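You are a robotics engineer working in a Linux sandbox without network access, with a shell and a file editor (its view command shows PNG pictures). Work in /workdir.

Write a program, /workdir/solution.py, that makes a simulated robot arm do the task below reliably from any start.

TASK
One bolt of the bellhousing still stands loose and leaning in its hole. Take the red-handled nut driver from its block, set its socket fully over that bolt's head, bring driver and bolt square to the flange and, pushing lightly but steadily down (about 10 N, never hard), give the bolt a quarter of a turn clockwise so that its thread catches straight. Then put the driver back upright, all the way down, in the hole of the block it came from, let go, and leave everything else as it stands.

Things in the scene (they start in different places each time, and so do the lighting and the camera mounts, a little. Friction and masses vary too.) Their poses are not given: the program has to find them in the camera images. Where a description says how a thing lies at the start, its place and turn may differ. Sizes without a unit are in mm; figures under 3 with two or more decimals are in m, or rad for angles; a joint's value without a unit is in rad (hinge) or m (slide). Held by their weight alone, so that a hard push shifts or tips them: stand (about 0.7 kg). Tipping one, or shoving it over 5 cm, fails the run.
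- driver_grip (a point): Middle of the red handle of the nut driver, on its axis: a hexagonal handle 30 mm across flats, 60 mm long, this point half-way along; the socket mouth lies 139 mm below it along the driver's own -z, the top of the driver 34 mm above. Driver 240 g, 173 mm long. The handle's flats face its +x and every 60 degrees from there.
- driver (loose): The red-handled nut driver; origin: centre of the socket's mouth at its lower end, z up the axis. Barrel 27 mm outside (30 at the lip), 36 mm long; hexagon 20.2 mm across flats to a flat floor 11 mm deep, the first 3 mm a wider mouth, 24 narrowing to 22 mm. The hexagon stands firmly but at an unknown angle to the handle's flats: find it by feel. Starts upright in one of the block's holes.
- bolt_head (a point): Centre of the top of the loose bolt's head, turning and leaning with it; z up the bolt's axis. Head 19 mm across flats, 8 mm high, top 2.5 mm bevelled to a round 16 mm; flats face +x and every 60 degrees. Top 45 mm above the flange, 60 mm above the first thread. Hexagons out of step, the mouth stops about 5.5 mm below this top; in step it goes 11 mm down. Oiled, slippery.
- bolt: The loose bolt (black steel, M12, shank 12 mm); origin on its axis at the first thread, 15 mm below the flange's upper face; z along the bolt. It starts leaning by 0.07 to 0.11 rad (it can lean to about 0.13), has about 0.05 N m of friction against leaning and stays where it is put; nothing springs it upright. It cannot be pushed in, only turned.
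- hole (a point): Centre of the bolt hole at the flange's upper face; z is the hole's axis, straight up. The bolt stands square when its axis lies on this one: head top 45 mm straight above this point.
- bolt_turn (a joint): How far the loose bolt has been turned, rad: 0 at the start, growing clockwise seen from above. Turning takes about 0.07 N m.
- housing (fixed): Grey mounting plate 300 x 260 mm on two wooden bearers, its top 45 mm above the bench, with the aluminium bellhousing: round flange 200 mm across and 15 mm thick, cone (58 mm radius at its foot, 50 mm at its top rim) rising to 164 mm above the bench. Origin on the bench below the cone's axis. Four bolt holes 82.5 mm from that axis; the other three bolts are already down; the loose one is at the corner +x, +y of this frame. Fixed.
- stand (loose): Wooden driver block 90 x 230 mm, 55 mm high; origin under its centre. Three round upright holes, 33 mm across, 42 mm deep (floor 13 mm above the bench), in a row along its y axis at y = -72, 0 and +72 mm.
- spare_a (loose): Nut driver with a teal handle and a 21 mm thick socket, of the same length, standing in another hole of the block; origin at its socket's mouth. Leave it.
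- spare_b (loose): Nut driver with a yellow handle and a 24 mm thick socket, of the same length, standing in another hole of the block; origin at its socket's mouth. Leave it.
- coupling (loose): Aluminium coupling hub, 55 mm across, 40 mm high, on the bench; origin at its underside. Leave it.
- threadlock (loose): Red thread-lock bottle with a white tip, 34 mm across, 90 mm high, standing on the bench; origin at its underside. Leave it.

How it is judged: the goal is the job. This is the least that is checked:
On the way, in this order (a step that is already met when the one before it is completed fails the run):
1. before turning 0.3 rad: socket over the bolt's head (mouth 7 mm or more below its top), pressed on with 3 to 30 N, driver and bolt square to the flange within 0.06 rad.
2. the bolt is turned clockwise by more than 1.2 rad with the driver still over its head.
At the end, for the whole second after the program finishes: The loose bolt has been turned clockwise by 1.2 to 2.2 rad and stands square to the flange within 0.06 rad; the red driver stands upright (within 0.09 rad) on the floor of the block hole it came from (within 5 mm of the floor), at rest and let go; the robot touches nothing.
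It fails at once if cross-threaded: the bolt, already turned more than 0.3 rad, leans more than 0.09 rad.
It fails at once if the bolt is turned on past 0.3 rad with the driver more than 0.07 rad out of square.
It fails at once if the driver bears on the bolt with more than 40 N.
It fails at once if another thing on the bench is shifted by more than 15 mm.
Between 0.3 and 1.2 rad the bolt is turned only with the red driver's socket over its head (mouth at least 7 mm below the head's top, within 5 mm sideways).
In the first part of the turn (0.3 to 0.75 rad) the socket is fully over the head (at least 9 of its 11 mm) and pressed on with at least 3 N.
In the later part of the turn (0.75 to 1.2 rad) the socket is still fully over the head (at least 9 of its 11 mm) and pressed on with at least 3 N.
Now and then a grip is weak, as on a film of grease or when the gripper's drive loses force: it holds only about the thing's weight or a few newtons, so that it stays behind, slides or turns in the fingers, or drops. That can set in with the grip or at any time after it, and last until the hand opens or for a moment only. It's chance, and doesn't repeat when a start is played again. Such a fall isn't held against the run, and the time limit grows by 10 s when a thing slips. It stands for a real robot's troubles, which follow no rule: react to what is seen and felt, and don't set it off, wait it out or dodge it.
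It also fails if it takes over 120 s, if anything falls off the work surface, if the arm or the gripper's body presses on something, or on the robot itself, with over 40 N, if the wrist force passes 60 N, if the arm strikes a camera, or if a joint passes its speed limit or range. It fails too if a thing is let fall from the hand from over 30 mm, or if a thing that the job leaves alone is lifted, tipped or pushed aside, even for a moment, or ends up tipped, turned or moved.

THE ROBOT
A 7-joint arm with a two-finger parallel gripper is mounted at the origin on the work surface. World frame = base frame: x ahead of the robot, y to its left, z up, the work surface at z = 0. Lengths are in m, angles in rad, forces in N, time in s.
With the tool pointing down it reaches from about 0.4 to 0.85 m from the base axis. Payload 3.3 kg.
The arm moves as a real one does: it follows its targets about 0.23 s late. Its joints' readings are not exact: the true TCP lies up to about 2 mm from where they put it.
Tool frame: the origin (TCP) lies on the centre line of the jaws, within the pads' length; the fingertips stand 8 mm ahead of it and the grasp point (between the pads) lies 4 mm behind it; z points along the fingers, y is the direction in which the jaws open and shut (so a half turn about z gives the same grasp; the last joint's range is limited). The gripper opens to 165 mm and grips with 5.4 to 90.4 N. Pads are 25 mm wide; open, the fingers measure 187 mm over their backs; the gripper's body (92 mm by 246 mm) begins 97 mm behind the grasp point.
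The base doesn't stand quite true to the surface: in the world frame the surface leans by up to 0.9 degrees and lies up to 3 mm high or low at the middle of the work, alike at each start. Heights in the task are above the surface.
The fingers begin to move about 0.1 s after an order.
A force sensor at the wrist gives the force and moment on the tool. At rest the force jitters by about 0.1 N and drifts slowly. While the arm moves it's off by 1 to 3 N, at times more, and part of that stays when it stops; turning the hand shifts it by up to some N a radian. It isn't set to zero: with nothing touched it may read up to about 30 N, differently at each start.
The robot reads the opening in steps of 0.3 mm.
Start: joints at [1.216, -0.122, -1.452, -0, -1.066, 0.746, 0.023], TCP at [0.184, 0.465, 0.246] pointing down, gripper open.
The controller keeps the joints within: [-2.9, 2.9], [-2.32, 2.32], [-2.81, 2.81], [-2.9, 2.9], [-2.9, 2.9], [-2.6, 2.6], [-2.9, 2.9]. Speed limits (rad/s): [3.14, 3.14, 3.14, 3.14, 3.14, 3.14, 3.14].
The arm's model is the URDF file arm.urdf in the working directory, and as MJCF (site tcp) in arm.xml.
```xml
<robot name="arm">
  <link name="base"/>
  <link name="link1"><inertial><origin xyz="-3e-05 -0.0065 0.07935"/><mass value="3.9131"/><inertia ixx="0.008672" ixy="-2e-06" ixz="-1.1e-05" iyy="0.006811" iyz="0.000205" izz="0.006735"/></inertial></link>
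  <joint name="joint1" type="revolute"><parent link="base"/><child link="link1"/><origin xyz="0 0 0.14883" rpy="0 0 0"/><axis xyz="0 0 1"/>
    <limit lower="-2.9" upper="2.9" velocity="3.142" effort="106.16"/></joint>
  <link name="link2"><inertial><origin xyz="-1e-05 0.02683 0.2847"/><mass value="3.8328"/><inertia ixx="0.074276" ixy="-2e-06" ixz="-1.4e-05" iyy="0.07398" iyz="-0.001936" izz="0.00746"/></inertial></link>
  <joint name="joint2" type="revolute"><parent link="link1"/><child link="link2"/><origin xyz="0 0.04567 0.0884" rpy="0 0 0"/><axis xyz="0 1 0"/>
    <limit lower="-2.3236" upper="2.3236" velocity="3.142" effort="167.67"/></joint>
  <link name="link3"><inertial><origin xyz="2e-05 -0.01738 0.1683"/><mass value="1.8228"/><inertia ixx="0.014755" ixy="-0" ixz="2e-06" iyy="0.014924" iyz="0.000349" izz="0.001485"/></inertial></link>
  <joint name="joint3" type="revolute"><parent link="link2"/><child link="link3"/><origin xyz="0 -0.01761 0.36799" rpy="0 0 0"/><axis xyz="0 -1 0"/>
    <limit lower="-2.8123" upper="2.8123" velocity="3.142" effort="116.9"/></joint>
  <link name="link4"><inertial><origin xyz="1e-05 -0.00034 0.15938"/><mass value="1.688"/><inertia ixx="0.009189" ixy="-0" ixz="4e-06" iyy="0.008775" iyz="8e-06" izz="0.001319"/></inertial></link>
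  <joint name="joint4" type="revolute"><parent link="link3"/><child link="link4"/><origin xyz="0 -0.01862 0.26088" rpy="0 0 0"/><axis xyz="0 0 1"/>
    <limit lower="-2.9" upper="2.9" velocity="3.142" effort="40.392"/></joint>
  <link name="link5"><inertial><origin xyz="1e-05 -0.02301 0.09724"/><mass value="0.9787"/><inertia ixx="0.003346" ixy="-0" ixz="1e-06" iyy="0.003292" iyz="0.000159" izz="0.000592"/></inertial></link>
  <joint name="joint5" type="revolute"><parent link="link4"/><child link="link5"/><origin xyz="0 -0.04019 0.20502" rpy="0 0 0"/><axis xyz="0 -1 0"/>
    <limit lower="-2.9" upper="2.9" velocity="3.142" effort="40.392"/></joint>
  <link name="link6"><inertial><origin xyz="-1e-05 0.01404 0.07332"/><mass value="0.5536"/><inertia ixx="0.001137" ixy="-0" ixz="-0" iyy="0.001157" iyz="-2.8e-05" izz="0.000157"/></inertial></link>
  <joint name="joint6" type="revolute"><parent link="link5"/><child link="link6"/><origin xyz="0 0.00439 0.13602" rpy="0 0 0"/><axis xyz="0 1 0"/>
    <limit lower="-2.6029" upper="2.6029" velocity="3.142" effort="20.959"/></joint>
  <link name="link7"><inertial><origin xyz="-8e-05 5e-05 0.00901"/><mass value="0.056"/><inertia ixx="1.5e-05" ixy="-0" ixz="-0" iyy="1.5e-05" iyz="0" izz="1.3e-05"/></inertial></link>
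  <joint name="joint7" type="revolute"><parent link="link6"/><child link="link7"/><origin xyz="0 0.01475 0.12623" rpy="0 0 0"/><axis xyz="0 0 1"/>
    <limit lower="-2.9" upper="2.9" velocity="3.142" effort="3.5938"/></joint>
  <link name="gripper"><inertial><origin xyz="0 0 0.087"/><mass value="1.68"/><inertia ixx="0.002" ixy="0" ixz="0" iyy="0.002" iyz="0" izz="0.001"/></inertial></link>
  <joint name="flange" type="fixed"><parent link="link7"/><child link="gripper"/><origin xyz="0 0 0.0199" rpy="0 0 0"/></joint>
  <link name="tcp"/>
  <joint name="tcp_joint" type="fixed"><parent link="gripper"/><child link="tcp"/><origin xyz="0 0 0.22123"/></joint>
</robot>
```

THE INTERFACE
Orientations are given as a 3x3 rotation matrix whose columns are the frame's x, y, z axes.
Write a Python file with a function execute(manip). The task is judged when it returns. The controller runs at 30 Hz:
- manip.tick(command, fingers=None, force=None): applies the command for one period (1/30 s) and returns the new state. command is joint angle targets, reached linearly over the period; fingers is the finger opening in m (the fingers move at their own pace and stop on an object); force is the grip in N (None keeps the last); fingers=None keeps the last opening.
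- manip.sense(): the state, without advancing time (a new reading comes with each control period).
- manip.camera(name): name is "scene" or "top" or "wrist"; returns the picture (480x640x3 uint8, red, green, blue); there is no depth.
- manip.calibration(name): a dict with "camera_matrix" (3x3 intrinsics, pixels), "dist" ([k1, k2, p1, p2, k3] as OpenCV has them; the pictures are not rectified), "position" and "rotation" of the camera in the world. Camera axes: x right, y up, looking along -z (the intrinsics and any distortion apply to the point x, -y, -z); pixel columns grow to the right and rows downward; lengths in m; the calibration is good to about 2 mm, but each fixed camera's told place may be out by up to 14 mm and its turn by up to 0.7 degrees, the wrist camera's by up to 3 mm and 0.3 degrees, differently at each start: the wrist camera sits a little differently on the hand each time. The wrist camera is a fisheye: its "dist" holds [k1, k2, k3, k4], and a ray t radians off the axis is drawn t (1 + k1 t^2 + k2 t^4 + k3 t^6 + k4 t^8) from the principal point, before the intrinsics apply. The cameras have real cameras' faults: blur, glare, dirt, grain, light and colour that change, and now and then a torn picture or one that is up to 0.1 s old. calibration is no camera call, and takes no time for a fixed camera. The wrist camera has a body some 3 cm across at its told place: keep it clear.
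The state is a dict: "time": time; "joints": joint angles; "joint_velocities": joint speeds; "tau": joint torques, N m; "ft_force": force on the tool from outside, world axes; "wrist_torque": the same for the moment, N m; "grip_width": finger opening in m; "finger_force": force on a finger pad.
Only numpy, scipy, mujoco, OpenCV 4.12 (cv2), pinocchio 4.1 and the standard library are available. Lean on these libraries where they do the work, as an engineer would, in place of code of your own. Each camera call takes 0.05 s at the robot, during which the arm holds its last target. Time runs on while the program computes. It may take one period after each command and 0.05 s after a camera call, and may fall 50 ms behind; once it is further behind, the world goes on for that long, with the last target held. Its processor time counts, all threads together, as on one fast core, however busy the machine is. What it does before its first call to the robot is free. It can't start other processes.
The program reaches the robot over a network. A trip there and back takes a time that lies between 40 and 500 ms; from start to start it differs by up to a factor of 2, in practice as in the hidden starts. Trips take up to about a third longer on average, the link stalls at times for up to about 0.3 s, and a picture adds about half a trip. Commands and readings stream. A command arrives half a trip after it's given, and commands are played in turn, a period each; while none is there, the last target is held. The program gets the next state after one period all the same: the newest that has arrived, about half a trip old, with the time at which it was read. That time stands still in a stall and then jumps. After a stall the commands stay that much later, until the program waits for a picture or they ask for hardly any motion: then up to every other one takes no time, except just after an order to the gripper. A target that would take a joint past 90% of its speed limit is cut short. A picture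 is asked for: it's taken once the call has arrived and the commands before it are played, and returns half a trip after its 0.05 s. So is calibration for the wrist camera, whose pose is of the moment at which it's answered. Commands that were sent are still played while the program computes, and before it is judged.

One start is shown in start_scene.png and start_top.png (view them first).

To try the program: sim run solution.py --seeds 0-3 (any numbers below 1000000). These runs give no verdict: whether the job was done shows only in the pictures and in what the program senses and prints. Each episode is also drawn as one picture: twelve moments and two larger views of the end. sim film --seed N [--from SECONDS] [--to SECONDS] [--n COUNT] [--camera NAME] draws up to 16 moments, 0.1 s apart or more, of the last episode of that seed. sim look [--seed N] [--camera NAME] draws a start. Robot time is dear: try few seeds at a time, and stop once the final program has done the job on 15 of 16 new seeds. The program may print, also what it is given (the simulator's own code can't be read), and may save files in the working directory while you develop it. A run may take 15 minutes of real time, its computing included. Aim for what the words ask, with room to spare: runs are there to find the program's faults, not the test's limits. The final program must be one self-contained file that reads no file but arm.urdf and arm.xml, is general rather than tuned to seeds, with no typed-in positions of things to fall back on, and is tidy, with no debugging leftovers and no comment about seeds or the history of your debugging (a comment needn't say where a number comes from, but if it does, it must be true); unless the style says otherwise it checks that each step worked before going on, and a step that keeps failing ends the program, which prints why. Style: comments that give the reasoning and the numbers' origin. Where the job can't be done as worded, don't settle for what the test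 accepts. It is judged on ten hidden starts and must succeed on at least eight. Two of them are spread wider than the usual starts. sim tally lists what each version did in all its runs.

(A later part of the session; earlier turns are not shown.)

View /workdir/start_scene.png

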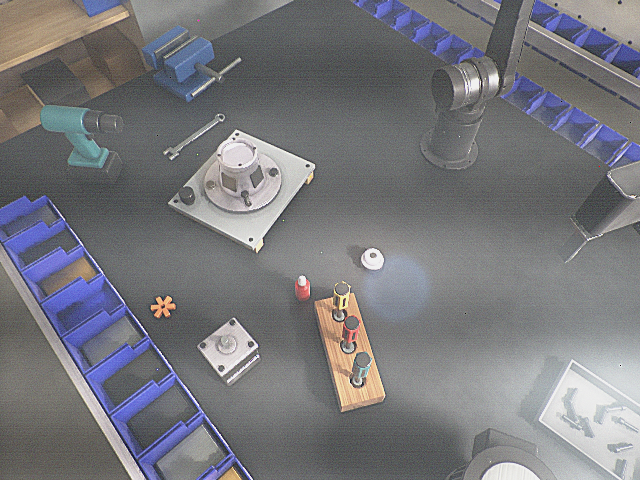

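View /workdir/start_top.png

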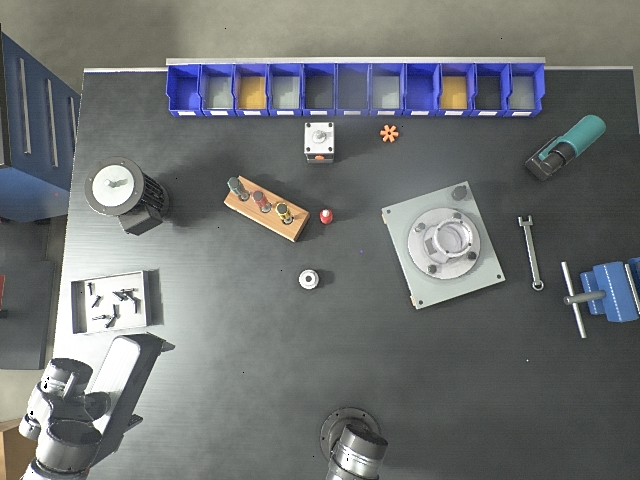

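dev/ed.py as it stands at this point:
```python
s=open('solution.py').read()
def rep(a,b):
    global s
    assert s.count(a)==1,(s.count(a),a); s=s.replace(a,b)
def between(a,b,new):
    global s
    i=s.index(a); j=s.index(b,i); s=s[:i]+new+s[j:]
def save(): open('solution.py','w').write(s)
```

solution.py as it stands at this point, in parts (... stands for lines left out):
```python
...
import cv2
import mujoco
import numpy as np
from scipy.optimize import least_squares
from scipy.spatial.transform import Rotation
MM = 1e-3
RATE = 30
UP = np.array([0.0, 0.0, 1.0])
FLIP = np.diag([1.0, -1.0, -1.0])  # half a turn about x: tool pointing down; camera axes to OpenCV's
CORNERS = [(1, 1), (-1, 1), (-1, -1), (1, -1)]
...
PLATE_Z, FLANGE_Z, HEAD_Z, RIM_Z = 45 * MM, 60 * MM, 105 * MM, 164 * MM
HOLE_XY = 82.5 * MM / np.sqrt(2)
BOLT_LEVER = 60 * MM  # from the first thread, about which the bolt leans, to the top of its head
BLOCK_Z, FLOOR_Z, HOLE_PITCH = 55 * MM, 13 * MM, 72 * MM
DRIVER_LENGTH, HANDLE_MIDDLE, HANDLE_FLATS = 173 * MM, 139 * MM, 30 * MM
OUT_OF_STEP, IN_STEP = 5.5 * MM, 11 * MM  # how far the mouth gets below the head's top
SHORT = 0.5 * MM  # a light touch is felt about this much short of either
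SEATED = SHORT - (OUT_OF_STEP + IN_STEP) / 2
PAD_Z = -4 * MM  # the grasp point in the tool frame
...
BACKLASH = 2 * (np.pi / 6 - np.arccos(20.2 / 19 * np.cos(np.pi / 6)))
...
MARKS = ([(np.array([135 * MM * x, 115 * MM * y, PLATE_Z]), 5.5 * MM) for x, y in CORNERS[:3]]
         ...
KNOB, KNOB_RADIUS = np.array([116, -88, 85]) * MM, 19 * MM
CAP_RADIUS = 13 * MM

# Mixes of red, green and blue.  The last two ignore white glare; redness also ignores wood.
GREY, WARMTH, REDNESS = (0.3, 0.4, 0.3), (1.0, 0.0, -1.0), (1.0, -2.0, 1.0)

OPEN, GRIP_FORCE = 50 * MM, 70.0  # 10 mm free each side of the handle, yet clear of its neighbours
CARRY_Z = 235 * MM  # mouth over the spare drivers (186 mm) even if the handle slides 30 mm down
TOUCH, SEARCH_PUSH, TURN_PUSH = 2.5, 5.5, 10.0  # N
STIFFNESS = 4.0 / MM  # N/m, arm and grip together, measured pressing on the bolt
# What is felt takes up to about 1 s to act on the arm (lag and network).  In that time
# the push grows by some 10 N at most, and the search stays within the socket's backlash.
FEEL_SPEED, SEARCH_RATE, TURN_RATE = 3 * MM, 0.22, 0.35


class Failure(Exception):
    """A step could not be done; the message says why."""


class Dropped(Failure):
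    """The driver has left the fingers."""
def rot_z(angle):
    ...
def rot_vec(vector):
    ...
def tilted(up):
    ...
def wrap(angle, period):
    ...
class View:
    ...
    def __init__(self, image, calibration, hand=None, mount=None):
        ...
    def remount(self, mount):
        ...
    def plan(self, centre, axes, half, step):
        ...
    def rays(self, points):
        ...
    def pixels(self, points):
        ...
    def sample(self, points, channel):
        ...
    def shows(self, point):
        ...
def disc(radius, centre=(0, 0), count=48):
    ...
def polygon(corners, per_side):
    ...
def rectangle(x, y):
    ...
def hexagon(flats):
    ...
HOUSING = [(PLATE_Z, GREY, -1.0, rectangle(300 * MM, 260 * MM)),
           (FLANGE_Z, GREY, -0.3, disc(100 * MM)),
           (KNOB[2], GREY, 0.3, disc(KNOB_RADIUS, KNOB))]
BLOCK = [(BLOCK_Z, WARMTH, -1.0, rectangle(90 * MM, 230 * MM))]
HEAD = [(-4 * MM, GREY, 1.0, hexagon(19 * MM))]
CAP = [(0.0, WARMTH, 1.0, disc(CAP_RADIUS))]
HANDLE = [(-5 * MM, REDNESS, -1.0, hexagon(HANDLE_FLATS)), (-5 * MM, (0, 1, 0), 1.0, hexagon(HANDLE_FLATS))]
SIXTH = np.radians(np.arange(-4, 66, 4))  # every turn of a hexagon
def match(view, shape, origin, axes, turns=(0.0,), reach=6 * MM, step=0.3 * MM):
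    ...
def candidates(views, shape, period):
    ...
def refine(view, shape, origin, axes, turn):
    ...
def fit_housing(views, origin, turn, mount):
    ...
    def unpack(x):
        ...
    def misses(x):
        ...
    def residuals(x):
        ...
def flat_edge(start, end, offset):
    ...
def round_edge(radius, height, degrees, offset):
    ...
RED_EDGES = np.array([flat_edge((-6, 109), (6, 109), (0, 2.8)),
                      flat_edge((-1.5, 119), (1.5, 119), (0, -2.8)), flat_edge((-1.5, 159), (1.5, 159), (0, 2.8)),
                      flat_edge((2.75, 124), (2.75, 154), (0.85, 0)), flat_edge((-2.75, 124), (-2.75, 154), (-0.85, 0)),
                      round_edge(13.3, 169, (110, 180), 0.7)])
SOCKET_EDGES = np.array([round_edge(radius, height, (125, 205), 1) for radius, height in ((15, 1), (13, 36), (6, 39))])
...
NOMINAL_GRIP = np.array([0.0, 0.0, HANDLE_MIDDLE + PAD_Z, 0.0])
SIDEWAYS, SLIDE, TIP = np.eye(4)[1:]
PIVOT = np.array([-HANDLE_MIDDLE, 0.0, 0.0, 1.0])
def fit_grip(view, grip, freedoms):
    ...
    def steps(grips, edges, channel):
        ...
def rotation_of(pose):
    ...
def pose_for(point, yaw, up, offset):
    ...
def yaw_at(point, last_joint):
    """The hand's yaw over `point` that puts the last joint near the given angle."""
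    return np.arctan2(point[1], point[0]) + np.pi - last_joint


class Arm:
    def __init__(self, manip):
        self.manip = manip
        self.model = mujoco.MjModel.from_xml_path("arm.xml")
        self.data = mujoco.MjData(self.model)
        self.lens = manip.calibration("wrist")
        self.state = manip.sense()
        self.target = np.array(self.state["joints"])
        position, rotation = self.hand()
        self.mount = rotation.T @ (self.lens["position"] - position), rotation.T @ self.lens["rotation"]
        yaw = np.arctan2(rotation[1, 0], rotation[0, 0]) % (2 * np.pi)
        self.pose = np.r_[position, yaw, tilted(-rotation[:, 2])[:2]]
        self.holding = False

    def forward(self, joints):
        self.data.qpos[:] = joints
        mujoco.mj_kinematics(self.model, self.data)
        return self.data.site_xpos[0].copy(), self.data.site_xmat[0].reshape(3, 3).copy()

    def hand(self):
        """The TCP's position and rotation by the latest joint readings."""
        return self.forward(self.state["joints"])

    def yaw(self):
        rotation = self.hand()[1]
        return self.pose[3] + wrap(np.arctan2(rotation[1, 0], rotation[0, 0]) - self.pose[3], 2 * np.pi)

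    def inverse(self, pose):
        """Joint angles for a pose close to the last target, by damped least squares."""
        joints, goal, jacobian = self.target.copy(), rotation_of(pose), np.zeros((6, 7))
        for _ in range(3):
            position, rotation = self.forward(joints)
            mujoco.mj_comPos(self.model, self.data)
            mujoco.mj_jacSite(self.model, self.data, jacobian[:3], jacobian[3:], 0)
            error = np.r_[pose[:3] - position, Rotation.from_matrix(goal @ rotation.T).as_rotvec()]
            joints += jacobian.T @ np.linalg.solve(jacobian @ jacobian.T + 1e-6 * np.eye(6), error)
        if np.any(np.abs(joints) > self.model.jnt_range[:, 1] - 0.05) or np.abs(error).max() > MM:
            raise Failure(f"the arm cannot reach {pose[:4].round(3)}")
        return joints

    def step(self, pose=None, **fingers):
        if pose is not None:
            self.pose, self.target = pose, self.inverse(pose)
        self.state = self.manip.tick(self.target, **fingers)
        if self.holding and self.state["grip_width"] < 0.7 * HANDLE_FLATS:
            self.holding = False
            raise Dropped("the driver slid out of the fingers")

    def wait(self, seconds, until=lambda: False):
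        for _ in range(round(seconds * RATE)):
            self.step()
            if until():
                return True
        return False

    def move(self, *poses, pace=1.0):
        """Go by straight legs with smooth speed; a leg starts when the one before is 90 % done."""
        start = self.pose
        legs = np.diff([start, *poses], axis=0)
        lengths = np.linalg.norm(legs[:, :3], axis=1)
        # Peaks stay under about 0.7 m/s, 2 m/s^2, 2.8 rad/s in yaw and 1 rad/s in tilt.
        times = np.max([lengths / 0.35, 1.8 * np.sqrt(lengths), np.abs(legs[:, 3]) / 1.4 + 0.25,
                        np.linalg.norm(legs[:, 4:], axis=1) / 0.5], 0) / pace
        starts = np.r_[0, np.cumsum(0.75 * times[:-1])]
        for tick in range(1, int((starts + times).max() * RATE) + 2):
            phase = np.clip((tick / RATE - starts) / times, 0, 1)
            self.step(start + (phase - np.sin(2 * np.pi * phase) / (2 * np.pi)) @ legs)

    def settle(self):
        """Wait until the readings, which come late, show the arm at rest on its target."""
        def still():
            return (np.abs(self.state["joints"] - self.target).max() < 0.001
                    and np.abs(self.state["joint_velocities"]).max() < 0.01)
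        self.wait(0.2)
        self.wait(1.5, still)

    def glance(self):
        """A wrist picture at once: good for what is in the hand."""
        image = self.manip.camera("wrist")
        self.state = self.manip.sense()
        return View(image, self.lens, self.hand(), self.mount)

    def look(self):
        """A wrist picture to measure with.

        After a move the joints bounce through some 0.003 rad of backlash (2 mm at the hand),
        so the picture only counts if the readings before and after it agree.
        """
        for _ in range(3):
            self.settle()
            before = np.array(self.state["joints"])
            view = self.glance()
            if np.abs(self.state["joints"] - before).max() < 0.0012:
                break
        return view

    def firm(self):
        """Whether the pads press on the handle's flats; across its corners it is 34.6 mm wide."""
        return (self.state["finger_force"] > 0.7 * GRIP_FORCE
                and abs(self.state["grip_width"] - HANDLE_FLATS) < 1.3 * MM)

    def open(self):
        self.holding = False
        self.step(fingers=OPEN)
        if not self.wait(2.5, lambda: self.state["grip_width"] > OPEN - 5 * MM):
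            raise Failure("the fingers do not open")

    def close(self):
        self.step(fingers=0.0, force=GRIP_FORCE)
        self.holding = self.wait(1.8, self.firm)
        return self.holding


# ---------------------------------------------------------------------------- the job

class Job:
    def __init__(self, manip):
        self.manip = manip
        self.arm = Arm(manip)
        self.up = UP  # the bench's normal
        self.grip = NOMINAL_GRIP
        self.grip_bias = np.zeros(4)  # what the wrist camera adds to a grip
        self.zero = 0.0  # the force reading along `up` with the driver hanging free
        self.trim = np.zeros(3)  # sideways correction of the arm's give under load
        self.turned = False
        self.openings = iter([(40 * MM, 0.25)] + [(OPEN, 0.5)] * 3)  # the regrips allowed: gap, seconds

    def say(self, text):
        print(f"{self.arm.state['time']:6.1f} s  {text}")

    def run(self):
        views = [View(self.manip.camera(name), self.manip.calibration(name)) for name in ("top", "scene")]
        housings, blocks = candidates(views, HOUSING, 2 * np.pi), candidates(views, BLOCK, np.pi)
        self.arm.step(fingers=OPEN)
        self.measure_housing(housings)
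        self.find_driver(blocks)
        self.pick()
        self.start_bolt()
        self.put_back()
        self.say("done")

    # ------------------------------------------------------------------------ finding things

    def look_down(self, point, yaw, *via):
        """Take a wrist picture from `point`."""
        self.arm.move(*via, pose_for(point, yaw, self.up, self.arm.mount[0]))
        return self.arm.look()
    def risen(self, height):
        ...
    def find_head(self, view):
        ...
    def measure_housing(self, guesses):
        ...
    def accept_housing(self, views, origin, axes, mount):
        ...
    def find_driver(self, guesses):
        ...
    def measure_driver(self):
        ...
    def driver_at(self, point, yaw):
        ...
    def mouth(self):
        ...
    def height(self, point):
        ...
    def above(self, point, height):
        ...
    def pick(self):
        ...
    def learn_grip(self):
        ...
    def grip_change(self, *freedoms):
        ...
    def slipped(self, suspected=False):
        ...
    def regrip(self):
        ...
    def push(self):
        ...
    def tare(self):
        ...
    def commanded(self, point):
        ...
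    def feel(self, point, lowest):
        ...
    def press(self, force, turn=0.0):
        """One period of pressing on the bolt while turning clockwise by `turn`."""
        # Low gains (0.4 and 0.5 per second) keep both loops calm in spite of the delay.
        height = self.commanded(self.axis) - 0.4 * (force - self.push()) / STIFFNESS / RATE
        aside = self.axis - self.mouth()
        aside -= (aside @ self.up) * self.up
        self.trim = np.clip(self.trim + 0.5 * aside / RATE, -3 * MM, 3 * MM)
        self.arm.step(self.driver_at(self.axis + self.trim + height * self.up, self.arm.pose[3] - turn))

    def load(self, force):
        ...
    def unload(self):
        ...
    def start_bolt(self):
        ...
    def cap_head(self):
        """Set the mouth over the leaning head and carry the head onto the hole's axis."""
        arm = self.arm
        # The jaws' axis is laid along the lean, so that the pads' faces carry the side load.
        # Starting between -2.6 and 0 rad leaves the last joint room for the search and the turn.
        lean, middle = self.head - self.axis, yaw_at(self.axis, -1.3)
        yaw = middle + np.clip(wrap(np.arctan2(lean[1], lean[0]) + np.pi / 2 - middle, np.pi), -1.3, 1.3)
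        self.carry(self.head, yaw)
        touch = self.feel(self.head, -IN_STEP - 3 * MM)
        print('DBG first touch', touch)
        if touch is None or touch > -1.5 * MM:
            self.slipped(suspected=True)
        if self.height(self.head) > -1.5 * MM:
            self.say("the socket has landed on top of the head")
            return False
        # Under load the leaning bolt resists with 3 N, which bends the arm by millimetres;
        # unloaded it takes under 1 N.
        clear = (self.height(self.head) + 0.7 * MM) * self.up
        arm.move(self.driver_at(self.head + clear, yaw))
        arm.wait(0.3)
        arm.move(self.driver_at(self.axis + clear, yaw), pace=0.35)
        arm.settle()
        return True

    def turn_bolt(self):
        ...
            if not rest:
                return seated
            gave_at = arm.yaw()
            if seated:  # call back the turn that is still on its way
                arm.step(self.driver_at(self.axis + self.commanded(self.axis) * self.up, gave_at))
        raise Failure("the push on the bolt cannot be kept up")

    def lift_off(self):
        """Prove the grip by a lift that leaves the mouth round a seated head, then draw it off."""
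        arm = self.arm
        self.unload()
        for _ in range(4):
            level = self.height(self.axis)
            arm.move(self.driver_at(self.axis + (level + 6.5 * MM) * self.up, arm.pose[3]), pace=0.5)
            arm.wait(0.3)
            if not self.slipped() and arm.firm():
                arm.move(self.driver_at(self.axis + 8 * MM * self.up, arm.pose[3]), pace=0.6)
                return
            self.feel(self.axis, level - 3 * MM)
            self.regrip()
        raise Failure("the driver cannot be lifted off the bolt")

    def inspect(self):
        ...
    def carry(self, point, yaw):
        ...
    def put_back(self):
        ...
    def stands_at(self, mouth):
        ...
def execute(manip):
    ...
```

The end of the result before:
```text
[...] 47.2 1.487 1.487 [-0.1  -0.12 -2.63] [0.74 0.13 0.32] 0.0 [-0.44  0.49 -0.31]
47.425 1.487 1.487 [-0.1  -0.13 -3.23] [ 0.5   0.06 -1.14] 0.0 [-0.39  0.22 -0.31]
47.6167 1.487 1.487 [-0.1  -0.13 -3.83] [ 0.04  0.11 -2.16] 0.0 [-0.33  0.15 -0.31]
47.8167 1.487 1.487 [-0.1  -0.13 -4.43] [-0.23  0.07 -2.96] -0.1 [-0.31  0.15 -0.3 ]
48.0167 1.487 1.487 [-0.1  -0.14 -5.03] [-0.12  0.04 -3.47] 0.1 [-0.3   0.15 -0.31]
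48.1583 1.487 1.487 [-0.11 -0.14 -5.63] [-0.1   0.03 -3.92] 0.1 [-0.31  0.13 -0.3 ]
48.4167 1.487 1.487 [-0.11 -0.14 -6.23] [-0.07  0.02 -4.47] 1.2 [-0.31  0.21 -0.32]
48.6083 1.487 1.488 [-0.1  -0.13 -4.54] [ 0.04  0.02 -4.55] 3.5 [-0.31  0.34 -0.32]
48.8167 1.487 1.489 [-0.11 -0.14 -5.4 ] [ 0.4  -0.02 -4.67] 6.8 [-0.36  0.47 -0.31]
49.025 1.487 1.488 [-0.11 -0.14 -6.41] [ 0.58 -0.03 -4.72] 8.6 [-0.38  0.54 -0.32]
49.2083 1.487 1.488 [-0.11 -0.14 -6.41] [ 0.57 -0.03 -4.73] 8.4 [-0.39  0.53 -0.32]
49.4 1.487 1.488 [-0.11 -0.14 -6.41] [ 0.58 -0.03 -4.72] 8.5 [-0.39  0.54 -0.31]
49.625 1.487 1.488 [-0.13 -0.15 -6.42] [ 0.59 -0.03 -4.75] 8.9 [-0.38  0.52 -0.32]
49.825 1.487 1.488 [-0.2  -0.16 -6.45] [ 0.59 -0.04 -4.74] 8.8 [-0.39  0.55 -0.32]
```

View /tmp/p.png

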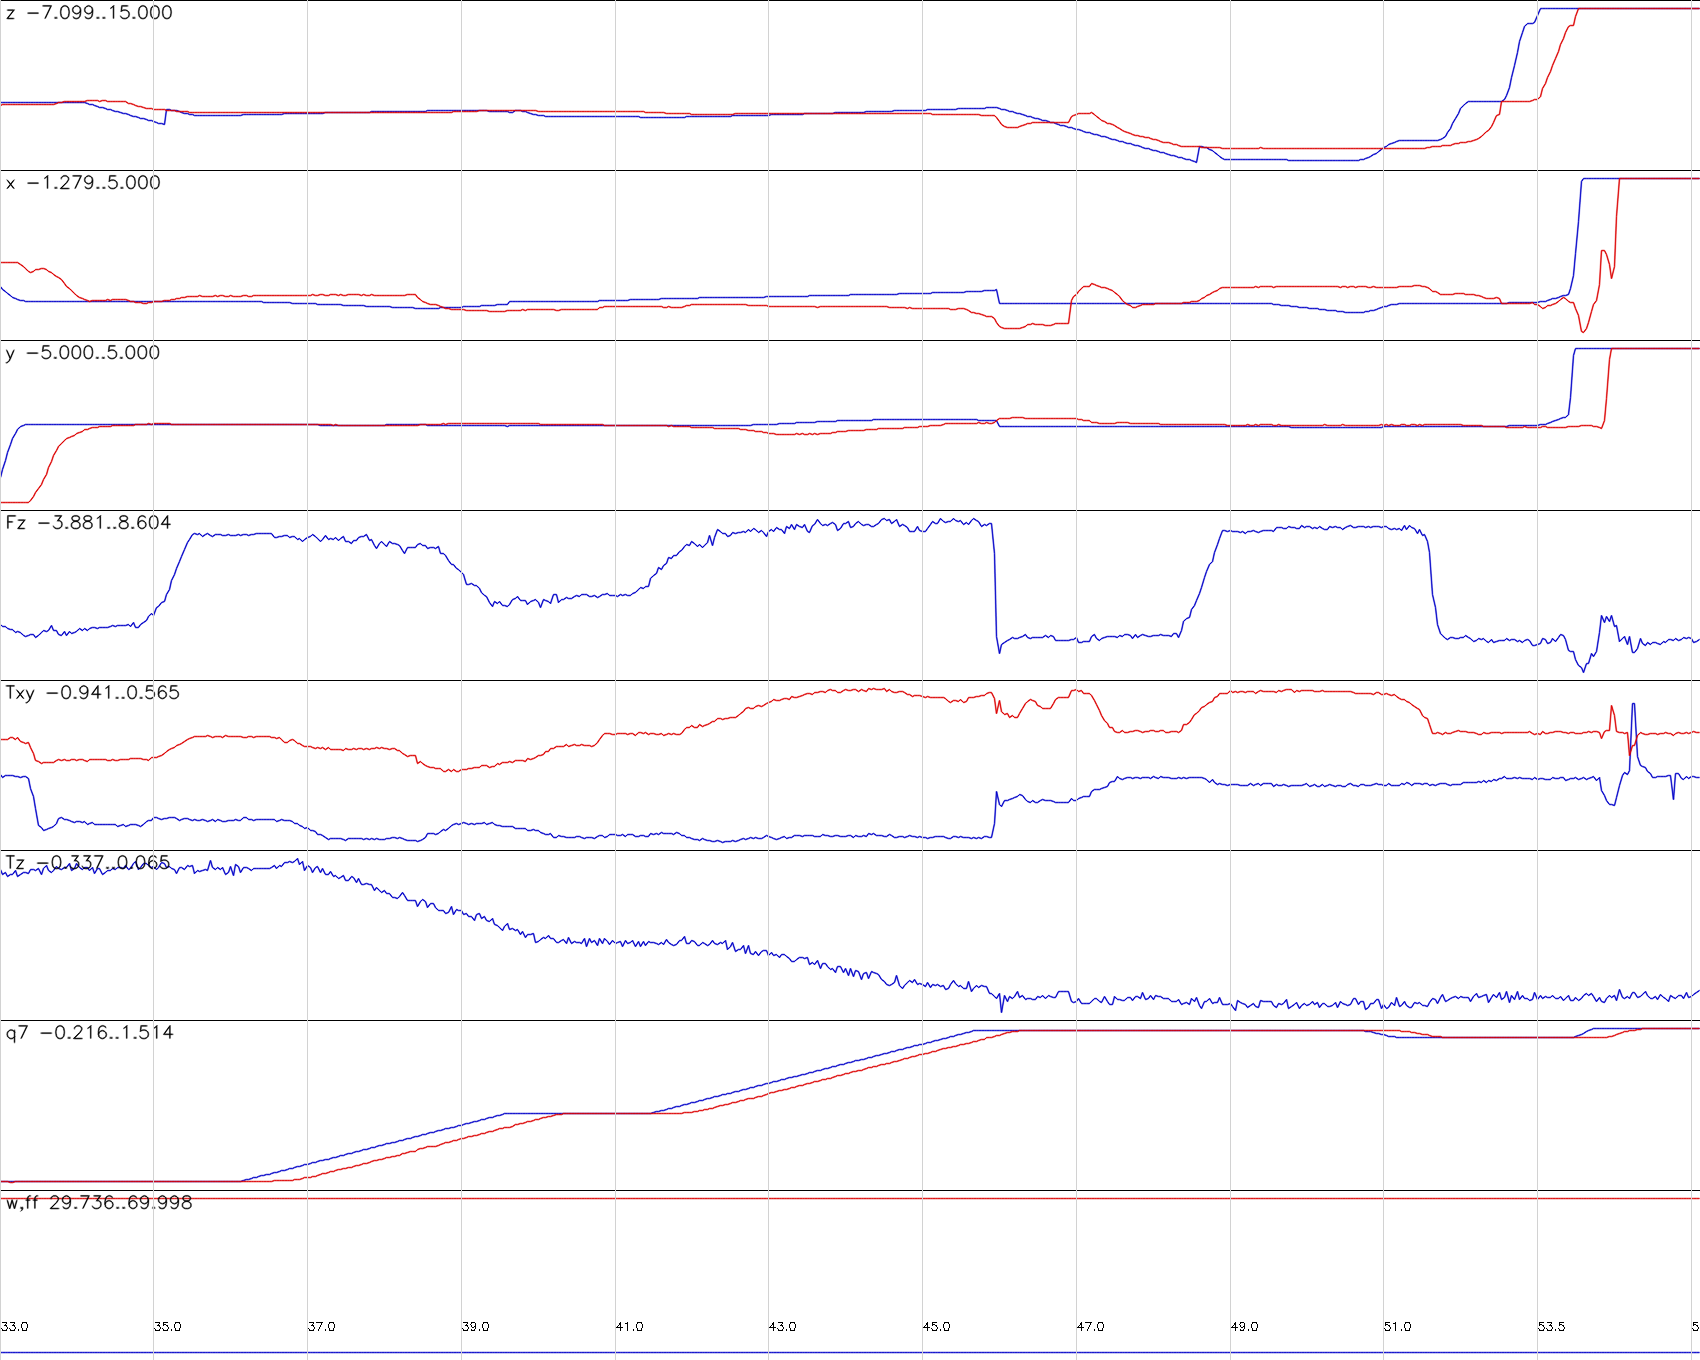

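```bash
cd /workdir; cat > /tmp/e.py <<'E'
import sys; sys.path.insert(0,'dev')
from ed import *
rep("TOUCH, SEARCH_PUSH, TURN_PUSH = 2.5, 5.5, 10.0  # N","TOUCH, SEARCH_PUSH, TURN_PUSH = 2.5, 8.0, 10.0  # N; much less than 8 N can ride over the hexagon")
rep('''        height = self.commanded(self.axis) - 0.4 * (force - self.push()) / STIFFNESS / RATE
''','''        # A slight excess is left alone: easing off makes the arm's sticky joints let go all at once.
        lack = force - self.push()
        lack -= np.clip(lack, -1.5, 0.0)
        height = self.commanded(self.axis) - 0.4 * lack / STIFFNESS / RATE
''')
between("        arm.move(self.driver_at(self.axis + clear, yaw), pace=0.35)","    def lift_off",'''        # Going past the axis by the play in the mouth and back leaves the head free in its middle.
        beyond = self.axis - MM * lean / max(np.linalg.norm(lean), MM)
        arm.move(self.driver_at(beyond + clear, yaw), pace=0.4)
        arm.settle()
        arm.move(self.driver_at(self.axis + clear, yaw))
        return True

    def bear_down(self):
        """Press the socket on with the force that suits its depth, mending the grip if it gives way.

        Returns the mouth's height over the head's top.
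        """
        failed = 0
        for _ in range(8):
            self.feel(self.axis, -IN_STEP - 3 * MM)
            depth = SHORT - self.height(self.axis)
            odd = failed or min(abs(depth - OUT_OF_STEP), abs(depth - IN_STEP)) > 1.5 * MM
            moved = odd and self.slipped(suspected=True)
            print('DBG touch', depth, moved, failed, self.arm.firm())
            # One failed push with the driver unmoved was only the socket slipping into step.
            if not self.arm.firm() or failed + moved > 1:
                self.regrip()
                failed = 0
                continue
            level = self.height(self.axis)
            if self.load(TURN_PUSH if level < SEATED else SEARCH_PUSH):
                return level
            failed += 1
        raise Failure("the push on the bolt cannot be kept up")

    def twist(self, goal, force, rate):
        """Turn the hand to the yaw `goal` under load; stop and return False if push or grip falls away."""
        arm, rest = self.arm, RATE  # the push stays on until the last orders have been played
        while rest:
            if self.push() < force - 3.5 or not arm.firm():
                return False
            turn = np.clip(goal - arm.pose[3], -rate / RATE, rate / RATE)
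            rest -= abs(turn) < 1e-6
            self.press(force, turn)
        return True

    def turn_bolt(self):
        """Find the hexagon by feel and give the bolt its quarter turn; False if the socket never drops on.

        `bite` is the yaw at which the socket's flats meet the head's corners, going clockwise.
        """
        arm = self.arm
        start = arm.pose[3]
        bite = start - 0.6 * BACKLASH  # all that can be said if the hexagons are in step from the start
        # A sweep of more than a sixth of a turn must pass through step; if it rides over, the next one returns.
        sweeps = [start - SWEEP, start, start - SWEEP]
        level = self.bear_down()
        for _ in range(8):
            if level < SEATED:
                self.say("socket seated, turning")
                if self.twist(bite - np.pi / 2, TURN_PUSH, TURN_RATE):
                    return True
                gave_at, clockwise = arm.yaw(), True
                arm.step(self.driver_at(self.axis + self.commanded(self.axis) * self.up, gave_at))  # turn no further
            else:
                self.say("feeling for the hexagon")
                clockwise = sweeps[0] < start
                if self.twist(sweeps[0], SEARCH_PUSH, SEARCH_RATE):
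                    if level < SEATED + MM:  # a doubtful depth and no drop: it has been seated all along
                        level = SEATED - MM
                    elif len(sweeps) == 1:
                        return False
                    sweeps.pop(0)
                    continue
                gave_at = arm.yaw()
            last, level = level, self.bear_down()
            if last > SEATED - 1.5 * MM and level < last - 3 * MM:  # it has dropped into step
                bite = gave_at - clockwise * BACKLASH
        raise Failure("the turn keeps being interrupted")

''')
rep('''        """One period of pressing on the bolt while turning clockwise by `turn`."""''','''        """One period of pressing on the bolt, keeping the mouth on the hole's axis, with a change of yaw."""''')
rep("self.arm.pose[3] - turn))","self.arm.pose[3] + turn))")
rep('''3 * MM, 0.22, 0.35
''','''3 * MM, 0.22, 0.35
SWEEP = np.pi / 3 + 0.1
''')
rep('''        # Starting between -2.6 and 0 rad leaves the last joint room for the search and the turn.
        lean, middle = self.head - self.axis, yaw_at(self.axis, -1.3)''','''        # Starting between -2.7 and -0.3 rad leaves the last joint room for a sweep and the turn.
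        lean, middle = self.head - self.axis, yaw_at(self.axis, -1.5)''')
rep("np.pi), -1.3, 1.3)","np.pi), -1.2, 1.2)")
between('''        self.pick()
        self.start_bolt()''','''    # ------------------------------------------------------------------------ finding''','''        stand = self.floor
        for _ in range(3):
            try:
                self.pick(stand)
                self.work()
                break
            except Dropped as mishap:
                self.say(mishap)
                stand = self.recover()
                if self.square and stand is self.floor:
                    break
        else:
            raise Failure("the driver keeps being dropped")
        self.arm.wait(0.5)
        self.say("done: the driver stands in its hole")

    def work(self):
        try:
            if not self.square:
                self.start_bolt()
        finally:  # also when the bolt has defeated it, the robot does not stop with the driver in the air
            if self.arm.holding:
                self.put_back()

    def recover(self):
        """The place where a dropped driver stands: its hole, or the bolt's head."""
        self.arm.open()
        self.arm.move(self.risen(0.3))
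        places = [(self.floor, self.pick_yaw), (self.axis - IN_STEP * self.up, self.arm.pose[3])]
        for mouth, yaw in sorted(places, key=lambda place: np.linalg.norm(place[0][:2] - self.arm.pose[:2])):
            if self.stands_at(mouth, yaw):
                return mouth
        raise Failure("the driver has fallen over, and this program cannot pick it up from there")

''')
save()
E
python3 /tmp/e.py; sed -n '/^class Job/,$p' solution.py
```

```text
class Job:
    def __init__(self, manip):
        self.manip = manip
        self.arm = Arm(manip)
        self.up = UP  # the bench's normal
        self.grip = NOMINAL_GRIP
        self.grip_bias = np.zeros(4)  # what the wrist camera adds to a grip
        self.zero = 0.0  # the force reading along `up` with the driver hanging free
        self.trim = np.zeros(3)  # sideways correction of the arm's give under load
        self.turned = False
        self.openings = iter([(40 * MM, 0.25)] + [(OPEN, 0.5)] * 3)  # the regrips allowed: gap, seconds

    def say(self, text):
        print(f"{self.arm.state['time']:6.1f} s  {text}")

    def run(self):
        views = [View(self.manip.camera(name), self.manip.calibration(name)) for name in ("top", "scene")]
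        housings, blocks = candidates(views, HOUSING, 2 * np.pi), candidates(views, BLOCK, np.pi)
        self.arm.step(fingers=OPEN)
        self.measure_housing(housings)
        self.find_driver(blocks)
        stand = self.floor
        for _ in range(3):
            try:
                self.pick(stand)
                self.work()
                break
            except Dropped as mishap:
                self.say(mishap)
                stand = self.recover()
                if self.square and stand is self.floor:
                    break
        else:
            raise Failure("the driver keeps being dropped")
        self.arm.wait(0.5)
        self.say("done: the driver stands in its hole")

    def work(self):
        try:
            if not self.square:
                self.start_bolt()
        finally:  # also when the bolt has defeated it, the robot does not stop with the driver in the air
            if self.arm.holding:
                self.put_back()

    def recover(self):
        """The place where a dropped driver stands: its hole, or the bolt's head."""
        self.arm.open()
        self.arm.move(self.risen(0.3))
        places = [(self.floor, self.pick_yaw), (self.axis - IN_STEP * self.up, self.arm.pose[3])]
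        for mouth, yaw in sorted(places, key=lambda place: np.linalg.norm(place[0][:2] - self.arm.pose[:2])):
            if self.stands_at(mouth, yaw):
                return mouth
        raise Failure("the driver has fallen over, and this program cannot pick it up from there")

    # ------------------------------------------------------------------------ finding things

    def look_down(self, point, yaw, *via):
        """Take a wrist picture from `point`."""
        self.arm.move(*via, pose_for(point, yaw, self.up, self.arm.mount[0]))
        return self.arm.look()

    def risen(self, height):
        """The present pose with the TCP at least so high."""
        pose = self.arm.pose.copy()
        pose[2] = max(pose[2], height)
        return pose

    def find_head(self, view):
        return match(view, HEAD, self.axis, self.axes, SIXTH, 11 * MM)

    def measure_housing(self, guesses):
        """Find the hole's axis and the bolt's head, looking straight down on the bolt."""
        arm = self.arm
        for origin, turn, _ in guesses:
            bolt = origin + rot_z(turn) @ [HOLE_XY, HOLE_XY, 0]
            views = []
            # The camera is 0.2 m above the TCP, so at 0.42 m the fingers clear the cone by 45 mm.
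            # Views beyond the third are for when glare or a torn picture spoils one.
            for joint, height in ((1.5, 0.47), (0.1, 0.42), (-1.3, 0.42), (-0.6, 0.46), (0.8, 0.44)):
                via = [] if views else [self.risen(0.29)]
                views.append(self.look_down(bolt + height * UP, yaw_at(bolt, joint), *via))
                fit = fit_housing(views, origin, turn, arm.mount) if len(views) >= 3 else None
                if fit is not None and self.accept_housing(views, *fit):
                    return
        raise Failure("the housing with its loose bolt was not found")

    def accept_housing(self, views, origin, axes, mount):
        """Take over a fit if two views agree on where the head is."""
        self.axes, self.axis = axes, origin + axes @ [HOLE_XY, HOLE_XY, HEAD_Z]
        for view in views:
            view.remount(mount)
        heads = [head for head in map(self.find_head, views) if head[2] > 0.45]
        agreed = max(([b for b in heads if np.linalg.norm(a[0] - b[0]) < MM] for a in heads), key=len, default=[])
        if len(agreed) < 2:
            for view in views:
                view.remount(self.arm.mount)
            return False
        self.arm.mount, self.up, self.bench = mount, axes[:, 2], origin
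        self.level = rot_vec(tilted(self.up))
        self.head = np.mean([head[0] for head in agreed], 0)
        self.head_turn = np.angle(sum(np.exp(6j * head[1]) for head in agreed)) / 6
        self.say(f"bolt found, leaning {np.linalg.norm(self.head - self.axis) / BOLT_LEVER:.3f} rad")
        return True

    def find_driver(self, guesses):
        """Find the block and the hole in which the red driver stands."""
        ring = np.c_[disc(15 * MM)[0], np.full(48, FLOOR_Z + DRIVER_LENGTH)]
        sides = np.array([ring - depth * UP for depth in np.linspace(4, 34, 4) * MM]).reshape(-1, 3)
        for origin, turn, _ in guesses * 2:
            origin = origin - ((origin - self.bench) @ self.up) * UP
            # The gripper's long body lies across the block, which runs up the picture;
            # stepping back and aside keeps all three handles out from behind the bracket.
            yaw = yaw_at(origin, 0) + wrap(turn + np.pi / 2 - yaw_at(origin, 0), np.pi)
            view = self.look_down(origin + rot_z(yaw) @ [0.06, -0.04, 0.47], yaw, self.risen(0.27))
            origin, turn, score = refine(view, BLOCK, origin, self.level, turn)
            holes = [origin + self.level @ rot_z(turn) @ [0, i * HOLE_PITCH, 0] for i in (-1, 0, 1)]
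            red = np.percentile(view.sample(np.array(holes)[:, None] + sides, REDNESS), 85, axis=1)
            print('DBG block', score, red)
            if score > 0.35 and red.max() > np.median(red) + 8:
                self.floor = holes[red.argmax()] + FLOOR_Z * self.up
                self.block_yaw = self.pick_yaw = yaw
                return
        raise Failure("the block with the red driver was not found")

    def measure_driver(self):
        """Place and yaw for gripping the driver in its hole, once two pictures from above agree."""
        top, yaw, last = self.floor + DRIVER_LENGTH * self.up, self.pick_yaw, None
        for height in (0.25, 0.235, 0.27, 0.24, 0.29):
            view = self.look_down(top + height * self.up, yaw)
            cap, _, score = match(view, CAP, top, self.level, reach=9 * MM)
            _, turn, sharpness = match(view, HANDLE, cap, self.level, SIXTH, 1.2 * MM)
            print('DBG cap', (cap - top) / MM, score, turn, sharpness)
            if score < 0.4 or sharpness < 0.2:
                continue
            # The jaws' axis, a quarter turn from the yaw, must meet a pair of flats.
            yaw = self.block_yaw + wrap(turn + np.pi / 2 - self.block_yaw, np.pi / 3)
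            if last is not None and np.linalg.norm(cap - top) < 1.2 * MM and abs(wrap(turn - last, np.pi / 3)) < 0.1:
                return cap - DRIVER_LENGTH * self.up, yaw + wrap(last - turn, np.pi / 3) / 2
            top, last = cap, turn
        raise Failure("the red driver's handle cannot be made out in its hole")

    # ------------------------------------------------------------------------ the driver in the hand

    def driver_at(self, point, yaw):
        """The pose that holds the driver square to the bench with its mouth at `point`."""
        hand_up = self.up - np.sin(self.grip[3]) * rot_z(yaw)[:, 0]
        return pose_for(point, yaw, hand_up, self.grip[:3])

    def mouth(self):
        position, rotation = self.arm.hand()
        return position + rotation @ self.grip[:3]

    def height(self, point):
        """The height of the mouth over `point` by the readings."""
        return (self.mouth() - point) @ self.up

    def above(self, point, height):
        """The point over `point` at a height above the bench."""
        return point + (height - (point - self.bench) @ self.up) * self.up

    def pick(self):
        """Grip the handle and prove the grip by a lift that keeps the socket in its hole."""
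        arm = self.arm
        for _ in range(4):
            self.grip = NOMINAL_GRIP
            self.floor, self.pick_yaw = self.measure_driver()
            hover = self.driver_at(self.floor + 60 * MM * self.up, self.pick_yaw)
            arm.move(hover)
            arm.move(self.driver_at(self.floor, self.pick_yaw), pace=0.7)
            arm.settle()
            try:
                if arm.close():
                    self.learn_grip()
                    arm.move(self.driver_at(self.floor + 15 * MM * self.up, self.pick_yaw), pace=0.5)
                    arm.wait(0.3)
                    if not self.slipped() and arm.firm():
                        self.say("driver in hand")
                        return
                    self.feel(self.floor, -4 * MM)
            except Dropped:
                pass
            self.say("the grip does not hold; gripping again")
            arm.open()
            arm.move(hover)
        raise Failure("the grip on the driver keeps failing")

    def learn_grip(self):
        """With the driver still standing, note how the camera's reading of a known grip is off."""
        view = self.arm.glance()
        position, rotation = view.hand
        self.grip = np.r_[rotation.T @ (self.floor - position), np.arcsin(rotation[:, 0] @ self.up)]
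        self.grip[1] = 0.0  # the jaws centre it
        seen = fit_grip(view, self.grip, [(SLIDE, 6 * MM), (SIDEWAYS, 1.5 * MM)])
        if seen is not None:
            # Picture and bench plane are each good to about 1 mm for the height of the grip.
            lower = (seen[2] - self.grip[2]) / 2
            self.grip, self.floor = self.grip + lower * SLIDE, self.floor - lower * self.up
            self.grip_bias = seen - self.grip
        print('DBG grip', self.grip, self.grip_bias)

    def grip_change(self, *freedoms):
        seen = fit_grip(self.arm.glance(), self.grip + self.grip_bias, freedoms)
        print('DBG slip', None if seen is None else seen - self.grip_bias - self.grip)
        return None if seen is None else seen - self.grip_bias - self.grip

    def slipped(self, suspected=False):
        """Look whether the driver has moved in the fingers, and if so take over its new place.

        Unless something felt wrong, only a change well beyond the camera's scatter counts.
        """
        limits = (2 * MM, 0.025) if suspected else (3.5 * MM, 0.04)
        changes = []
        for _ in range(3):  # one torn or glared picture must not count as a slip
            change = self.grip_change((SLIDE, 36 * MM), (PIVOT, 0.25))
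            if change is not None:
                if np.all(np.abs(change[2:]) < limits):
                    return False
                changes.append(change)
                if len(changes) == 2 and np.all(np.abs(change - changes[0])[2:] < limits):
                    break
        if len(changes) < 2:
            return False
        self.grip = self.grip + changes[-1]
        self.say(f"the driver has slid {changes[-1][2] / MM:.0f} mm and pivoted {changes[-1][3]:.2f} rad")
        return True

    def regrip(self):
        """Open and close the fingers while the driver stands on the bolt.

        It balances there only while both are nearly upright, so the first try is brief and narrow.
        """
        arm = self.arm
        self.say("the grip gives way; gripping again on the bolt")
        self.unload()
        for gap, seconds in self.openings:
            arm.holding = False
            arm.step(fingers=gap)
            arm.wait(seconds)
            arm.step(fingers=0.0)
            arm.wait(1.0, lambda: arm.state["grip_width"] > HANDLE_FLATS + 3 * MM)  # the reading comes late
            if arm.close():
                change = self.grip_change((TIP, 0.12))
                if change is not None:
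                    self.grip = self.grip + change
                return
            if arm.state["grip_width"] < 0.7 * HANDLE_FLATS:
                raise Dropped("the driver fell off the bolt")
        raise Failure("the grip on the driver keeps failing")

    # ------------------------------------------------------------------------ feeling

    def push(self):
        return self.arm.state["ft_force"] @ self.up - self.zero

    def tare(self):
        """Zero the push at rest, just before contact: moves and turns of the hand shift the reading."""
        self.arm.settle()
        readings = []
        for _ in range(6):
            self.arm.step()
            readings.append(self.arm.state["ft_force"] @ self.up)
        self.zero = np.mean(readings)

    def commanded(self, point):
        """The height over `point` at which the mouth is ordered to be."""
        pose = self.arm.pose
        return (pose[:3] + rotation_of(pose) @ self.grip[:3] - point) @ self.up

    def feel(self, point, lowest):
        """Lower the mouth slowly on the line through `point` until it touches.

        Returns the height of the touch over `point`, or None if there was none down to `lowest`.
        """
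        arm = self.arm
        height, touches = self.commanded(point), 0
        start = self.driver_at(point + height * self.up, arm.pose[3])
        if np.abs(start - arm.pose).max() > MM:
            arm.move(start, pace=0.6)
        for _ in range(int(((height - lowest) / FEEL_SPEED + 1.2) * RATE)):
            height = max(lowest, height - FEEL_SPEED / RATE)
            arm.step(self.driver_at(point + height * self.up, arm.pose[3]))
            touches = touches + 1 if self.push() > TOUCH else 0
            if touches == 2:  # the order has run ahead of the reading: take it back to there
                height = self.height(point)
                arm.step(self.driver_at(point + height * self.up, arm.pose[3]))
                return height
        return None

    def press(self, force, turn=0.0):
        """One period of pressing on the bolt, keeping the mouth on the hole's axis, with a change of yaw."""
        # Low gains (0.4 and 0.5 per second) keep both loops calm in spite of the delay.
        # A slight excess is left alone: easing off makes the arm's sticky joints let go all at once.
        lack = force - self.push()
        lack -= np.clip(lack, -1.5, 0.0)
        height = self.commanded(self.axis) - 0.4 * lack / STIFFNESS / RATE
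        aside = self.axis - self.mouth()
        aside -= (aside @ self.up) * self.up
        self.trim = np.clip(self.trim + 0.5 * aside / RATE, -3 * MM, 3 * MM)
        self.arm.step(self.driver_at(self.axis + self.trim + height * self.up, self.arm.pose[3] + turn))

    def load(self, force):
        """Raise the push from a touch to `force`; False if the driver gives way instead."""
        height = self.commanded(self.axis) - (force - TOUCH) / STIFFNESS
        self.trim = np.zeros(3)
        self.arm.move(self.driver_at(self.axis + height * self.up, self.arm.pose[3]), pace=0.6)
        self.arm.wait(0.5)
        for _ in range(4 * RATE):
            self.press(force)
            if self.push() > 0.85 * force:
                return True
            if self.height(self.axis) < height - MM:
                break
        return False

    def unload(self):
        """Take push and twist off the bolt, leaving the socket where it is."""
        height = self.height(self.axis) + max(self.push(), 0) / STIFFNESS / 2
        self.arm.move(self.driver_at(self.axis + height * self.up, self.arm.pose[3] + BACKLASH / 3), pace=0.4)
        self.arm.wait(0.3)

    # ------------------------------------------------------------------------ the bolt

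    def start_bolt(self):
        """Square and turn the bolt, and look at the result; a try that did nothing is repeated."""
        for _ in range(3):
            if self.cap_head() and not self.turned:
                self.turned = self.turn_bolt()
            self.lift_off()
            lean, excess = self.inspect()
            # The hexagon shows the turn only to a sixth of a circle: not turned reads as 0.52 rad off.
            self.turned = self.turned or abs(excess) < 0.25
            if self.turned and abs(excess) > 0.35:
                raise Failure(f"the bolt's turn seems {excess:+.2f} rad off a quarter")
            if self.turned and lean < 0.04:
                self.say(f"bolt turned {np.pi / 2 + excess:.2f} rad, leaning {lean:.3f} rad")
                return
        raise Failure("the bolt does not stay square" if self.turned else "the socket does not take the bolt")

    def cap_head(self):
        """Set the mouth over the leaning head and carry the head onto the hole's axis."""
        arm = self.arm
        # The jaws' axis is laid along the lean, so that the pads' faces carry the side load.
        # Starting between -2.7 and -0.3 rad leaves the last joint room for a sweep and the turn.
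        lean, middle = self.head - self.axis, yaw_at(self.axis, -1.5)
        yaw = middle + np.clip(wrap(np.arctan2(lean[1], lean[0]) + np.pi / 2 - middle, np.pi), -1.2, 1.2)
        self.carry(self.head, yaw)
        touch = self.feel(self.head, -IN_STEP - 3 * MM)
        print('DBG first touch', touch)
        if touch is None or touch > -1.5 * MM:
            self.slipped(suspected=True)
        if self.height(self.head) > -1.5 * MM:
            self.say("the socket has landed on top of the head")
            return False
        # Under load the leaning bolt resists with 3 N, which bends the arm by millimetres;
        # unloaded it takes under 1 N.
        clear = (self.height(self.head) + 0.7 * MM) * self.up
        arm.move(self.driver_at(self.head + clear, yaw))
        arm.wait(0.3)
        # Going past the axis by the play in the mouth and back leaves the head free in its middle.
        beyond = self.axis - MM * lean / max(np.linalg.norm(lean), MM)
        arm.move(self.driver_at(beyond + clear, yaw), pace=0.4)
        arm.settle()
        arm.move(self.driver_at(self.axis + clear, yaw))
        return True

    def bear_down(self):
        """Press the socket on with the force that suits its depth, mending the grip if it gives way.

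        Returns the mouth's height over the head's top.
        """
        failed = 0
        for _ in range(8):
            self.feel(self.axis, -IN_STEP - 3 * MM)
            depth = SHORT - self.height(self.axis)
            odd = failed or min(abs(depth - OUT_OF_STEP), abs(depth - IN_STEP)) > 1.5 * MM
            moved = odd and self.slipped(suspected=True)
            print('DBG touch', depth, moved, failed, self.arm.firm())
            # One failed push with the driver unmoved was only the socket slipping into step.
            if not self.arm.firm() or failed + moved > 1:
                self.regrip()
                failed = 0
                continue
            level = self.height(self.axis)
            if self.load(TURN_PUSH if level < SEATED else SEARCH_PUSH):
                return level
            failed += 1
        raise Failure("the push on the bolt cannot be kept up")

    def twist(self, goal, force, rate):
        """Turn the hand to the yaw `goal` under load; stop and return False if push or grip falls away."""
        arm, rest = self.arm, RATE  # the push stays on until the last orders have been played
        while rest:
            if self.push() < force - 3.5 or not arm.firm():
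                return False
            turn = np.clip(goal - arm.pose[3], -rate / RATE, rate / RATE)
            rest -= abs(turn) < 1e-6
            self.press(force, turn)
        return True

    def turn_bolt(self):
        """Find the hexagon by feel and give the bolt its quarter turn; False if the socket never drops on.

        `bite` is the yaw at which the socket's flats meet the head's corners, going clockwise.
        """
        arm = self.arm
        start = arm.pose[3]
        bite = start - 0.6 * BACKLASH  # all that can be said if the hexagons are in step from the start
        # A sweep of more than a sixth of a turn must pass through step; if it rides over, the next one returns.
        sweeps = [start - SWEEP, start, start - SWEEP]
        level = self.bear_down()
        for _ in range(8):
            if level < SEATED:
                self.say("socket seated, turning")
                if self.twist(bite - np.pi / 2, TURN_PUSH, TURN_RATE):
                    return True
                gave_at, clockwise = arm.yaw(), True
                arm.step(self.driver_at(self.axis + self.commanded(self.axis) * self.up, gave_at))  # turn no further
            else:
                self.say("feeling for the hexagon")
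                clockwise = sweeps[0] < start
                if self.twist(sweeps[0], SEARCH_PUSH, SEARCH_RATE):
                    if level < SEATED + MM:  # a doubtful depth and no drop: it has been seated all along
                        level = SEATED - MM
                    elif len(sweeps) == 1:
                        return False
                    sweeps.pop(0)
                    continue
                gave_at = arm.yaw()
            last, level = level, self.bear_down()
            if last > SEATED - 1.5 * MM and level < last - 3 * MM:  # it has dropped into step
                bite = gave_at - clockwise * BACKLASH
        raise Failure("the turn keeps being interrupted")

    def lift_off(self):
        """Prove the grip by a lift that leaves the mouth round a seated head, then draw it off."""
        arm = self.arm
        self.unload()
        for _ in range(4):
            level = self.height(self.axis)
            arm.move(self.driver_at(self.axis + (level + 6.5 * MM) * self.up, arm.pose[3]), pace=0.5)
            arm.wait(0.3)
            if not self.slipped() and arm.firm():
                arm.move(self.driver_at(self.axis + 8 * MM * self.up, arm.pose[3]), pace=0.6)
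                return
            self.feel(self.axis, level - 3 * MM)
            self.regrip()
        raise Failure("the driver cannot be lifted off the bolt")

    def inspect(self):
        """The bolt's lean, and by how much its turn exceeds a quarter."""
        yaw = self.arm.pose[3]
        via = [self.driver_at(self.above(self.axis, CARRY_Z - 20 * MM), yaw)]
        for turn in (0.0, 0.7, 1.4):  # another yaw moves the glare
            camera = self.above(self.axis, CARRY_Z + 0.32)
            self.head, angle, score = self.find_head(self.look_down(camera, yaw + turn, *via))
            lean = np.linalg.norm(self.head - self.axis) / BOLT_LEVER
            excess = wrap(self.head_turn - angle - np.pi / 2, np.pi / 3)
            print('DBG after', (self.head - self.axis) / MM, excess, score)
            if score > 0.45 and (turn or (lean < 0.04 and abs(excess) < 0.25)):  # bad news is looked at twice
                return lean, excess
            via = []
        raise Failure("the bolt's head cannot be made out")

    # ------------------------------------------------------------------------ back in the block

    def carry(self, point, yaw):
        """Bring the mouth to just over `point`, checking the grip from a height that allows for a slide."""
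        arm = self.arm
        arm.move(self.driver_at(self.above(self.mouth(), CARRY_Z), arm.pose[3]),
                 self.driver_at(self.above(point, CARRY_Z), yaw),
                 self.driver_at(point + 40 * MM * self.up, yaw), pace=0.8)
        self.slipped()
        arm.move(self.driver_at(point + 2.5 * MM * self.up, yaw), pace=0.6)
        self.tare()

    def put_back(self):
        arm, yaw = self.arm, self.pick_yaw
        rim = self.above(self.floor, BLOCK_Z)
        self.carry(rim, yaw)
        # The lip has 1.5 mm of room all round, so tries 1.8 mm apart cannot miss the hole.
        for x, y in [(0, 0), *disc(1.8 * MM, count=6)[0], *disc(3.6 * MM, count=12)[0]]:
            aside = self.level @ [x, y, 0]
            arm.move(self.driver_at(rim + aside + self.commanded(rim) * self.up, yaw))
            touch = self.feel(rim + aside, -6 * MM)
            print('DBG rim', touch)
            if touch is None:
                break
            if x == y == 0:
                self.slipped(suspected=True)
            arm.move(self.driver_at(rim + aside + (self.height(rim) + 1.5 * MM) * self.up, yaw))
            arm.wait(0.3)
        else:
            raise Failure("the socket does not go into the block's hole")
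        self.slipped()
        arm.move(self.driver_at(self.floor + aside + 4 * MM * self.up, yaw), pace=0.4)
        print('DBG floor', self.feel(self.floor + aside, -5 * MM))
        arm.wait(0.3)
        arm.open()
        arm.move(self.risen(arm.pose[2] + 60 * MM), pace=0.7)
        if not self.stands_at(self.floor):
            raise Dropped("the driver does not stand in its hole")

    def stands_at(self, mouth):
        """Whether the driver's cap is seen straight over this place."""
        top = mouth + DRIVER_LENGTH * self.up
        for height in (0.26, 0.29):
            cap, _, score = match(self.look_down(top + height * self.up, self.arm.pose[3]), CAP, top, self.level,
                                  reach=9 * MM)
            print('DBG stands', (cap - top) / MM, score)
            if score > 0.45:
                return True
        return False


def execute(manip):
    cv2.setNumThreads(1)
    job = Job(manip)
    try:
        job.run()
    except Failure as failure:
        job.say(f"stopped: {failure}")
```

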